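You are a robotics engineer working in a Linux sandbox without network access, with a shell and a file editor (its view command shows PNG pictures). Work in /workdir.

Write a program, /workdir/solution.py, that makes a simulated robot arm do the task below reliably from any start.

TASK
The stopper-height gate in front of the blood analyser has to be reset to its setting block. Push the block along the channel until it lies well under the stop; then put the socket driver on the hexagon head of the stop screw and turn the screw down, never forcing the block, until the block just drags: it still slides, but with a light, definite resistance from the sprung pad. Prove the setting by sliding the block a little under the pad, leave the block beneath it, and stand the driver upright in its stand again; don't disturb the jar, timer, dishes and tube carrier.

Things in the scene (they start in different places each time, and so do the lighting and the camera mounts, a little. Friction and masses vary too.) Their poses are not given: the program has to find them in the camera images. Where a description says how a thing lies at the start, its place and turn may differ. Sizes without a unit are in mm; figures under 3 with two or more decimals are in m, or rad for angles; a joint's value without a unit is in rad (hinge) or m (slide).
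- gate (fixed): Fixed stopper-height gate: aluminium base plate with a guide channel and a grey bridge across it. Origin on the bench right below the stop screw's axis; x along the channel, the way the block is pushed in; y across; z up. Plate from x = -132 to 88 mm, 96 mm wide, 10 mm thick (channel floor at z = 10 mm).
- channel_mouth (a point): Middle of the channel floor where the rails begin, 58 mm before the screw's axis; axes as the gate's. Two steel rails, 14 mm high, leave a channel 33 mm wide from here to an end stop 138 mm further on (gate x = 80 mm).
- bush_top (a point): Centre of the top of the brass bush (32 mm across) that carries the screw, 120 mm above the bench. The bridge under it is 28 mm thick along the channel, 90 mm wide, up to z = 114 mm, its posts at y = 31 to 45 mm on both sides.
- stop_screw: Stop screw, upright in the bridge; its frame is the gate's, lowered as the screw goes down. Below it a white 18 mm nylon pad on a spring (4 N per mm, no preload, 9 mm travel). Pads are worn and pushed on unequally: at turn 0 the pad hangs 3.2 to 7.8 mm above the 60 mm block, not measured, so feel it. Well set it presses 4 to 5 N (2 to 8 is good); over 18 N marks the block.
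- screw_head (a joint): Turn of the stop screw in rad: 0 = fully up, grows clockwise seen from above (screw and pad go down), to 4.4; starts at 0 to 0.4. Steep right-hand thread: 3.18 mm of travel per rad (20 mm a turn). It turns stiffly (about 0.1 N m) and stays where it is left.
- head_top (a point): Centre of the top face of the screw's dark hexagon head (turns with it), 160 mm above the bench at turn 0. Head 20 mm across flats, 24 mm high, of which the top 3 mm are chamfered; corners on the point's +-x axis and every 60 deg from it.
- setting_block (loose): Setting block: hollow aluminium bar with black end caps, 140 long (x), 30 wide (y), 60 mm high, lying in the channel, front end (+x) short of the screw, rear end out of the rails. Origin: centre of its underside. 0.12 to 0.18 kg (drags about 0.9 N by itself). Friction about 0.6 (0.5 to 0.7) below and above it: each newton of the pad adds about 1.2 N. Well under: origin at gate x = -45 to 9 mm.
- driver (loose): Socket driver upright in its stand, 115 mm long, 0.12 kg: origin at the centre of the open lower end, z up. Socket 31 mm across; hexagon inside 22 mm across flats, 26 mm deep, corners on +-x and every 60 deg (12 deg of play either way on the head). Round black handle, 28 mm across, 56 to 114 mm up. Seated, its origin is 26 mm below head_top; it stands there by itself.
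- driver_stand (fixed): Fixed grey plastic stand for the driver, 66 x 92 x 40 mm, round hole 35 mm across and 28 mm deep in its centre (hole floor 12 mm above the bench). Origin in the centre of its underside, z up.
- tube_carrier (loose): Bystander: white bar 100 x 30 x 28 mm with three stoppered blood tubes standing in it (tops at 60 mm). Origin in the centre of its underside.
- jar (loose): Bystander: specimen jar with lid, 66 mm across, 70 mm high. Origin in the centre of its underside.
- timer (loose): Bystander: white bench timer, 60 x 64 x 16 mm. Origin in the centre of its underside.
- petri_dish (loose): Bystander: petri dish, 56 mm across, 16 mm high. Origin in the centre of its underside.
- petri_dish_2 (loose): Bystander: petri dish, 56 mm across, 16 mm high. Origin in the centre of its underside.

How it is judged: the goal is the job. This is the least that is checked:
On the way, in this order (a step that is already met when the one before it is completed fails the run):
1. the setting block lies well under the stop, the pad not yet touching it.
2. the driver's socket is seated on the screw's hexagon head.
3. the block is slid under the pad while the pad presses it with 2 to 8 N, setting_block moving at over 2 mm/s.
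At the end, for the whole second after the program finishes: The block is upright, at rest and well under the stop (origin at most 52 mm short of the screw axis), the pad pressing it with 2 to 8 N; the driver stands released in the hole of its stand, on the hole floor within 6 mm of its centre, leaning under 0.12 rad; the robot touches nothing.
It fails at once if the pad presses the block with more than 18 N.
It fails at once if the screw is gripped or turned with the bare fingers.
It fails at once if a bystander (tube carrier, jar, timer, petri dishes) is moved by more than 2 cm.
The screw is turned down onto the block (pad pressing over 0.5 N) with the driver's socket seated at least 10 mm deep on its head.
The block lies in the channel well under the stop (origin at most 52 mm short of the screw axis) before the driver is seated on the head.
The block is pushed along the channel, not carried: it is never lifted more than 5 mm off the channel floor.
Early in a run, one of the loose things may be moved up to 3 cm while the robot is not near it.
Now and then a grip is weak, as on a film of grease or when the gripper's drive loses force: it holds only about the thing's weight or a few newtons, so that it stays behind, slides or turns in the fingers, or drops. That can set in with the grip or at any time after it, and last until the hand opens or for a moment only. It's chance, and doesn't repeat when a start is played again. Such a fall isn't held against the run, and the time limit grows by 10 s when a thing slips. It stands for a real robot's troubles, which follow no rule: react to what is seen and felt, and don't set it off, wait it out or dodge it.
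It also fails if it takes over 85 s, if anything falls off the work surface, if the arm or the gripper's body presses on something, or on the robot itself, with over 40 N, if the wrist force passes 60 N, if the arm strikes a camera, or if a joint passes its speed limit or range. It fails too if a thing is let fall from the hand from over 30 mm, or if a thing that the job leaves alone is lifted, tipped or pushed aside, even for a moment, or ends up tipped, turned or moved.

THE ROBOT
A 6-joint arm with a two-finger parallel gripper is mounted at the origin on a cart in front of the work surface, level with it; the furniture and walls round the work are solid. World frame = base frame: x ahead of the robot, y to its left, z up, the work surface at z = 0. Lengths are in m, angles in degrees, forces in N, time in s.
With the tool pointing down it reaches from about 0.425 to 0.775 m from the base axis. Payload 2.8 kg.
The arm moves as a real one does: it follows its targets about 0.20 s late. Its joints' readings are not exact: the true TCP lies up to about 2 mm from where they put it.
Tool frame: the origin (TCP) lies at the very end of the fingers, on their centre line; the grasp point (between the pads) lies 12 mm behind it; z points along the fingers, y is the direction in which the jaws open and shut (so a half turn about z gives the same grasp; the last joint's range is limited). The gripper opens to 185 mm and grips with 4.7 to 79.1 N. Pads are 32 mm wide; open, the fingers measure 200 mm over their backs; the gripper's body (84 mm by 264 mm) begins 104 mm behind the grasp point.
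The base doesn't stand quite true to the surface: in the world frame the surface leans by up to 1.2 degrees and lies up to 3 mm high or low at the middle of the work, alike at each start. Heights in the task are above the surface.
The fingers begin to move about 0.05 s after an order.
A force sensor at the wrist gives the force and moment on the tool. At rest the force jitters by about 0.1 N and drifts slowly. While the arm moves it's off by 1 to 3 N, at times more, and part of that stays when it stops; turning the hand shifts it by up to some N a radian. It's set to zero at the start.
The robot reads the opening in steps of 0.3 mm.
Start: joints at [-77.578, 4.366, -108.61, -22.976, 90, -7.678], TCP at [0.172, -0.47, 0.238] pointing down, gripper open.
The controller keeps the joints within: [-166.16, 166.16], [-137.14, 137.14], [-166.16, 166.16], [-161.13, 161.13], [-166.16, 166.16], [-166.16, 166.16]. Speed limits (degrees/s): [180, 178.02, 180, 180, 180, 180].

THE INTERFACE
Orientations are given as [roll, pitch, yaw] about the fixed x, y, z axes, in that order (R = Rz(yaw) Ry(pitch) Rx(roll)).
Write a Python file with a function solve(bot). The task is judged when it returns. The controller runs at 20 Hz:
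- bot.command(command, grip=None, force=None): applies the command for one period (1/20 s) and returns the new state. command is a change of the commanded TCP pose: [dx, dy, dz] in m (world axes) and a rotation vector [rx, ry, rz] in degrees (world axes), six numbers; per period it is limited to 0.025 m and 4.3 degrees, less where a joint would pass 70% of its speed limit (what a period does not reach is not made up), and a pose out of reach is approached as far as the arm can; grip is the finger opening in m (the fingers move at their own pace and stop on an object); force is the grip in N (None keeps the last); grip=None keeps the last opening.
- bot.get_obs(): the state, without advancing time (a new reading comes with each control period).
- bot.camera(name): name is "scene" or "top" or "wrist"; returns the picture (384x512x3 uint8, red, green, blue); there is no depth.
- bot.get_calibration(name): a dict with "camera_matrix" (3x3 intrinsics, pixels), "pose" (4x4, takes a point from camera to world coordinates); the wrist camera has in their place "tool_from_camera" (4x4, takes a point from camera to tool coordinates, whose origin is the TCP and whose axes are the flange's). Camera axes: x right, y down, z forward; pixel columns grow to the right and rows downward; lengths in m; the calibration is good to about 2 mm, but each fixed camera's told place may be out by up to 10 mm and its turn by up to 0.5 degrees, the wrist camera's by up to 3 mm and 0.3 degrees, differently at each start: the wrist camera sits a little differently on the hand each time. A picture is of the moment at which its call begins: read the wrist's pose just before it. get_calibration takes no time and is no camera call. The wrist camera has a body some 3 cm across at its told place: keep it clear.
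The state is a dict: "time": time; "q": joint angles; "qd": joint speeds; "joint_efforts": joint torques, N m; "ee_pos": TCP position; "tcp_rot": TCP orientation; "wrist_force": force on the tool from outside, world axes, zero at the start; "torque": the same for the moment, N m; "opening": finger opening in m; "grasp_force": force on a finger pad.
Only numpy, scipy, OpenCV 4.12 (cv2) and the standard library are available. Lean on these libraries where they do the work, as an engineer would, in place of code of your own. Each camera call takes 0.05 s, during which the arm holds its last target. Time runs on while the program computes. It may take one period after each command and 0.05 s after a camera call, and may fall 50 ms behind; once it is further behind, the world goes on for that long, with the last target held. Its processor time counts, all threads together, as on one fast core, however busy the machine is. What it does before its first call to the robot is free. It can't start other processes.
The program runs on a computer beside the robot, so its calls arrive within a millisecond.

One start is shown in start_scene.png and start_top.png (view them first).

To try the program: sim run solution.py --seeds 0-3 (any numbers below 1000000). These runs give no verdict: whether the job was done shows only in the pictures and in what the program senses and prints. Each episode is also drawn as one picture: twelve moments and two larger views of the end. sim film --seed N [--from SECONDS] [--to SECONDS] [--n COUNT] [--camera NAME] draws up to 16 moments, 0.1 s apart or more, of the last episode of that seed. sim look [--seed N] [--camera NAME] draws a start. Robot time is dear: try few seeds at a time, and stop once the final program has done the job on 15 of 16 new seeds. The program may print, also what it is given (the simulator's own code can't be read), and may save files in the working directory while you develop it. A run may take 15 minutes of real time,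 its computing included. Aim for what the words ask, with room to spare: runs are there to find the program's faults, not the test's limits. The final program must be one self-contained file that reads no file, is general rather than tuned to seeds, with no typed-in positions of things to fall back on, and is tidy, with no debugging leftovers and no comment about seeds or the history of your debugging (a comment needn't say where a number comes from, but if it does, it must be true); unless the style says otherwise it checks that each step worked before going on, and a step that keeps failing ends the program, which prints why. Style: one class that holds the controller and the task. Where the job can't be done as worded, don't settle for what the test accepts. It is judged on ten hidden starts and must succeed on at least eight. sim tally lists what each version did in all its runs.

View /workdir/start_scene.png

View /workdir/start_top.png

```bash
cd /workdir; ls -la; sim --help; sim run --help; sim look --help; sim film --help; nproc; python3 -c "import cv2,scipy;print(cv2.__version__,scipy.__version__)"; python3 -c "import matplotlib"
```

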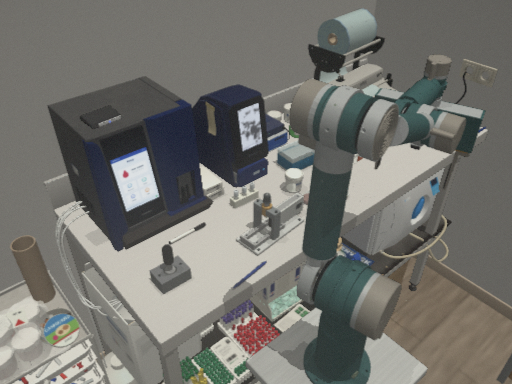

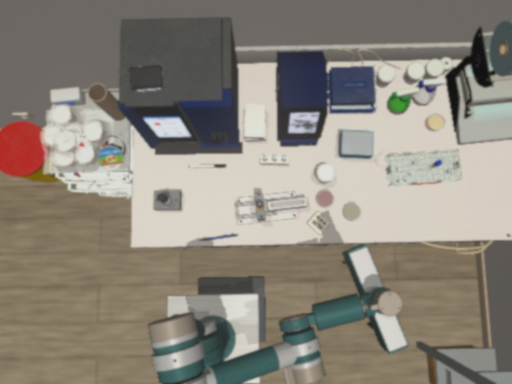

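```text
total 544
drwxr-xr-x  3 agent agent   4096 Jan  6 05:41 .
drwxr-xr-x 23 root  root    4096 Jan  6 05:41 ..
drwxr-xr-x  2 agent agent   4096 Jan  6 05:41 pics
-rw-r--r--  1 agent agent 318493 Jan  1  1970 start_scene.png
-rw-r--r--  1 agent agent 225056 Jan  1  1970 start_top.png
usage: sim [-h] {run,look,film,tally} ...

positional arguments:
  {run,look,film,tally}

options:
  -h, --help            show this help message and exit
usage: sim run [-h] [--seeds SEEDS] [--film] program

positional arguments:
  program

options:
  -h, --help     show this help message and exit
  --seeds SEEDS
  --film
usage: sim look [-h] [--seed SEED] [--camera CAMERA]

options:
  -h, --help       show this help message and exit
  --seed SEED
  --camera CAMERA
usage: sim film [-h] [--seed SEED] [--from START] [--to STOP] [--n N]
                [--camera CAMERA]

options:
  -h, --help       show this help message and exit
  --seed SEED
  --from START
  --to STOP
  --n N
  --camera CAMERA
4
4.12.0 1.16.1
Traceback (most recent call last):
  File "<string>", line 1, in <module>
    import matplotlib
ModuleNotFoundError: No module named 'matplotlib'
```

```bash
cd /workdir; ls pics; sim tally; for s in 1 2 3 4 5 6; do sim look --seed $s --camera top; done; sim look --seed 1 --camera wrist; sim look --seed 1
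cat > p0.py <<'E'
import numpy as np
def solve(bot):
    np.set_printoptions(precision=4,suppress=True)
    print(bot.get_obs())
    for c in ("scene","top","wrist"): print(c,bot.get_calibration(c))
E
sim run p0.py --seeds 1; ls pics
```

```text
no runs yet
picture: /workdir/pics/look_1.png
picture: /workdir/pics/look_2.png
picture: /workdir/pics/look_3.png
picture: /workdir/pics/look_4.png
picture: /workdir/pics/look_5.png
picture: /workdir/pics/look_6.png
picture: /workdir/pics/look_7.png
picture: /workdir/pics/look_8.png
seed 1: ran (1.3 s)
  peaks (forces smoothed over 0.04 s; joint_speed as a share of its limit): {'wrist_N': 0.03, 'joint_speed': 0.0}
  printed:
    {'time': 0.0, 'q': array([ -77.578 ,    4.3976, -108.659 ,  -22.9467,   90.0007,   -7.677 ]), 'qd': array([-0.0334,  0.0315, -0.1519,  0.0328,  0.1868,  0.1599]), 'joint_efforts': array([ -0.1015, -27.3087,  18.1805,  -5.4449,   0.0242,   0.0327]), 'ee_pos': array([ 0.1717, -0.4691,  0.2377]), 'tcp_rot': array([-179.9846,    0.1088,  -69.901 ]), 'wrist_force': array([0., 0., 0.]), 'torque': array([0.0088, 0.0058, 0.0033]), 'grasp_force': 0.0, 'opening': 0.184704}
    scene {'camera_matrix': array([[464.0388,   0.    , 259.1716],
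           [  0.    , 464.0388, 190.6887],
           [  0.    ,   0.    ,   1.    ]]), 'pose': array([[-0.6621, -0.4532,  0.5969, -0.3269],
           [-0.7493,  0.4172, -0.5143,  0.5602],
           [-0.0159, -0.7878, -0.6158,  0.9825],
           [ 0.    ,  0.    ,  0.    ,  1.    ]])}
    top {'camera_matrix': array([[446.1397,   0.    , 266.2572],
           [  0.    , 446.1397, 193.444 ],
           [  0.    ,   0.    ,   1.    ]]), 'pose': array([[-0.0191, -0.9934,  0.1134,  0.3102],
           [-0.9998,  0.0202,  0.0087, -0.1996],
           [-0.011 , -0.1132, -0.9935,  1.5573],
           [ 0.    ,  0.    ,  0.    ,  1.    ]])}
    wrist {'camera_matrix': array([[326.8139,   0.    , 264.6935],
           [  0.    , 326.8139, 192.4568],
           [  0.    ,   0.    ,   1.    ]]), 'tool_from_camera': array([[ 0.0004, -0.9714, -0.2376,  0.0776],
           [ 1.    ,  0.0007, -0.001 ,  0.0094],
           [ 0.0012, -0.2376,  0.9714, -0.209 ],
           [ 0.    ,  0.    ,  0.    ,  1.    ]])}
1 run
look_1.png
look_2.png
look_3.png
look_4.png
look_5.png
look_6.png
look_7.png
look_8.png
```

```bash
cd /workdir; python3 -c "
import cv2,numpy as np
I=[cv2.imread(f'pics/look_{i}.png') for i in range(1,9)]
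print([i.shape for i in I])
h,w=I[0].shape[:2];s=w/512
C=[cv2.resize(i[int(70*s):int(290*s),int(90*s):int(420*s)],(792,528),interpolation=cv2.INTER_CUBIC) for i in I[:6]]
cv2.imwrite('m.png',np.vstack([np.hstack(C[i:i+2]) for i in (0,2,4)]))"
```

View /workdir/m.png

View /workdir/pics/look_7.png

View /workdir/pics/look_8.png

```text
[(384, 512, 3), (384, 512, 3), (384, 512, 3), (384, 512, 3), (384, 512, 3), (384, 512, 3), (384, 512, 3), (384, 512, 3)]
```

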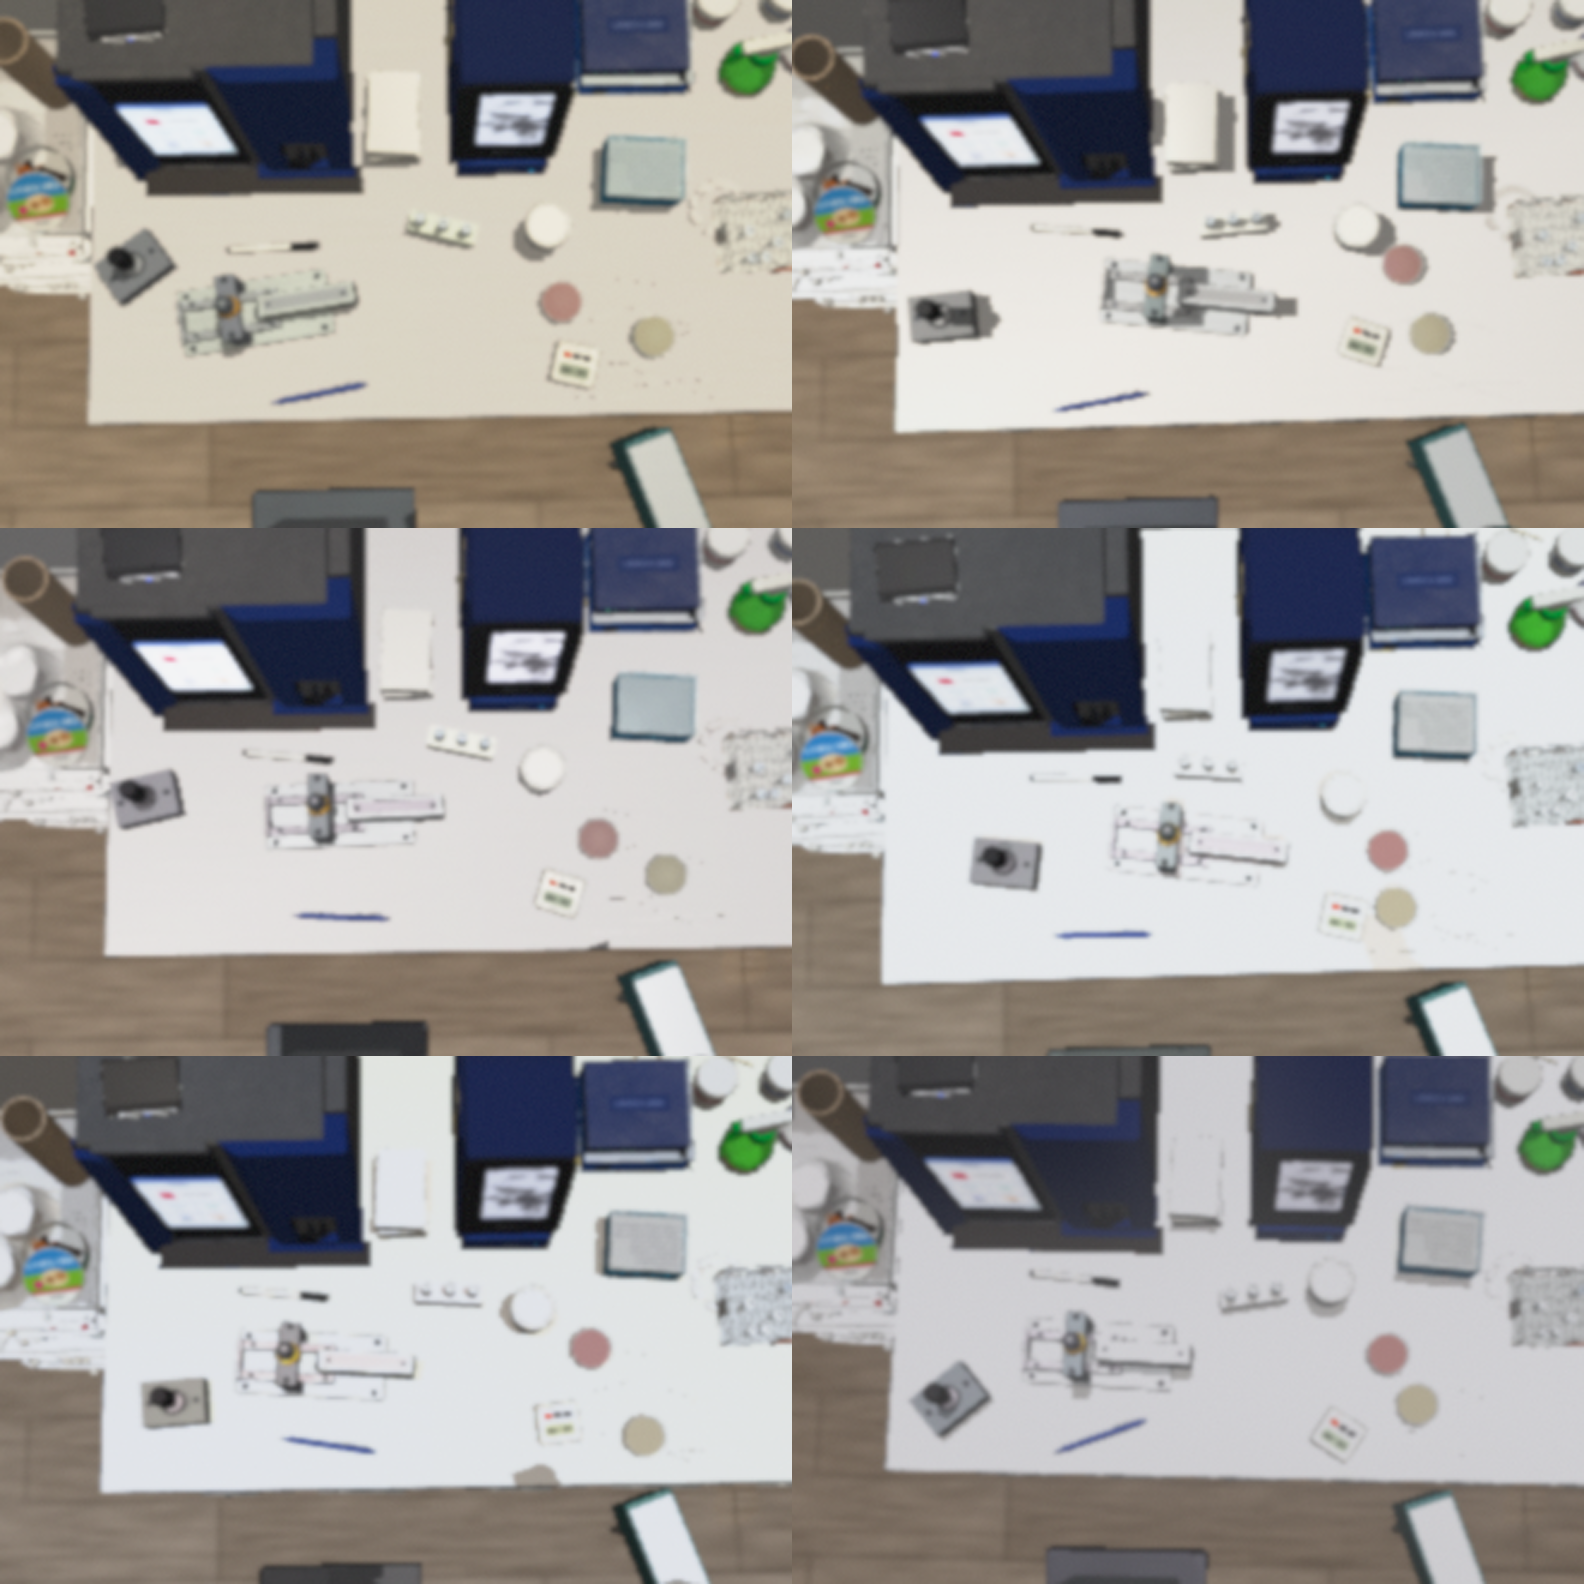

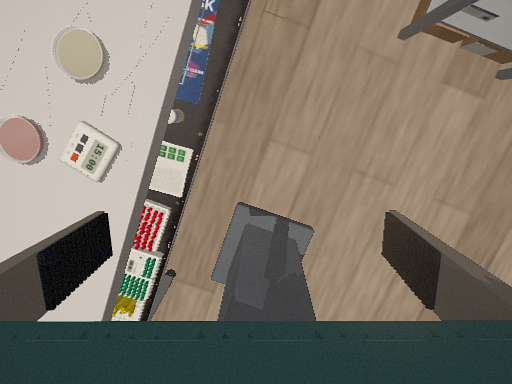

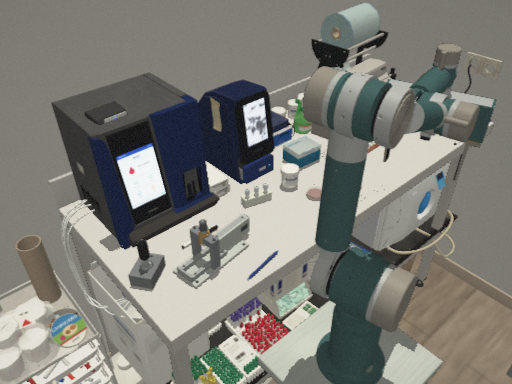

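```bash
cd /workdir; mkdir -p d; cat > p1.py <<'E'
import numpy as np,cv2,pickle
from scipy.spatial.transform import Rotation as Ro
def solve(bot):
    np.set_printoptions(precision=4,suppress=True)
    cal={c:bot.get_calibration(c) for c in ("scene","top","wrist")}
    D=dict(cal=cal,top=bot.camera('top'),scene=bot.camera('scene'),views=[],log=[])
    def bp(u,v,z):
        T=cal['top']['pose'];d=T[:3,:3]@np.linalg.solve(cal['top']['camera_matrix'],[u,v,1]);return T[:3,3]+d*(z-T[2,3])/d[2]
    g=bp(90+226/2.4,70+304/2.4,.16); s=bp(90+120/2.4,70+260/2.4,.127); print(g,s, bp(90+300/2.4,70+193/2.4,0))
    o=bot.get_obs();P=[o['ee_pos'].copy(),Ro.from_euler('xyz',o['tcp_rot'],degrees=True)]
    def go(p,yaw):
        R=Ro.from_euler('xyz',[180,0,yaw],degrees=True);dp=np.array(p)-P[0];dr=(R*P[1].inv()).as_rotvec(degrees=True)
        n=int(max(np.linalg.norm(dp)/.02*1.57,np.linalg.norm(dr)/4*1.57,10))
        w=np.diff(.5-.5*np.cos(np.linspace(0,np.pi,n+1)))
        for a in list(w)+[0]*14:
            P[0]=P[0]+dp*a;o=bot.command(np.r_[dp*a,dr*a]);D['log'].append((P[0],o))
        P[1]=R;print(o['time'],o['ee_pos']-p,o['tcp_rot'],o['q'],o['wrist_force'],o['torque'])
        D['views'].append((bot.get_obs(),bot.camera('wrist')))
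    go([g[0],g[1]-.12,.22],-80)
    go([g[0],g[1]-.03,.19],-80)
    go([g[0],g[1],.19],0)
    go([g[0],g[1],.19],80)
    go([s[0]-.02,s[1],.2],0)
    go([s[0],s[1],.14],0)
    pickle.dump(D,open('d/p1.pkl','wb'))
    V=[cv2.resize(v[1][:,:,::-1],None,fx=2,fy=2,interpolation=cv2.INTER_CUBIC)[:660] for v in D['views']]
    cv2.imwrite('m.png',np.vstack([np.hstack(V[i:i+2]) for i in (0,2,4)]))
E
sim run p1.py --seeds 1
```

View /workdir/m.png

```text
seed 1: ran (13.7 s, 0.15 s of it while the program computed)
  peaks (forces smoothed over 0.04 s; joint_speed as a share of its limit): {'wrist_N': 2.08, 'joint_speed': 0.52}
  printed:
    [0.4647 0.0719 0.16  ] [0.5312 0.2222 0.127 ] [ 0.6456 -0.0066  0.    ]
    2.8 [-0.0001 -0.0006  0.0008] [179.9822  -0.101  -80.0249] [ -14.1477    0.5293 -116.7524  -27.3067   89.9005   65.8772] [-0.6034 -0.2178 -0.0329] [-0.0029  0.003  -0.014 ]
    4.05 [ 0.0003 -0.0009  0.001 ] [-179.9841   -0.1287  -80.0412] [  -3.115     3.2037 -121.1064  -34.3547   89.8783   76.9261] [-0.5993 -0.1301 -0.022 ] [-0.0027  0.0149 -0.0059]
    6.35 [-0.0001 -0.0006  0.0006] [179.9722  -0.0879  -0.0156] [   0.5754    3.7232 -120.6852  -34.496    89.9713    0.591 ] [ 1.1262  3.8996 -0.235 ] [ 0.048  -0.0255  0.0724]
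    8.65 [0.0003 0.0001 0.0008] [179.9435  -0.1153  80.0665] [   0.5774    3.7551 -120.5822  -34.4139   90.103   -79.489 ] [-2.6817  6.5098 -0.0425] [0.0611 0.0189 0.0902]
    10.95 [ 0.0001 -0.0005  0.0008] [-179.9951   -0.1011   -0.0004] [  16.5712   15.5446 -103.3636  -29.0065   89.9758   16.5715] [1.4793 4.0099 0.0726] [ 0.0376 -0.0118  0.0565]
    12.2 [ 0.0002 -0.0004  0.0012] [179.9982  -0.1414  -0.0118] [  16.0153   23.5226 -106.0984  -39.7564   89.9592   16.027 ] [ 1.3733  4.0996 -0.0015] [ 0.0335 -0.0053  0.075 ]
seed 1 drawn, picture: /workdir/pics/film_2_1.png
1 run
```

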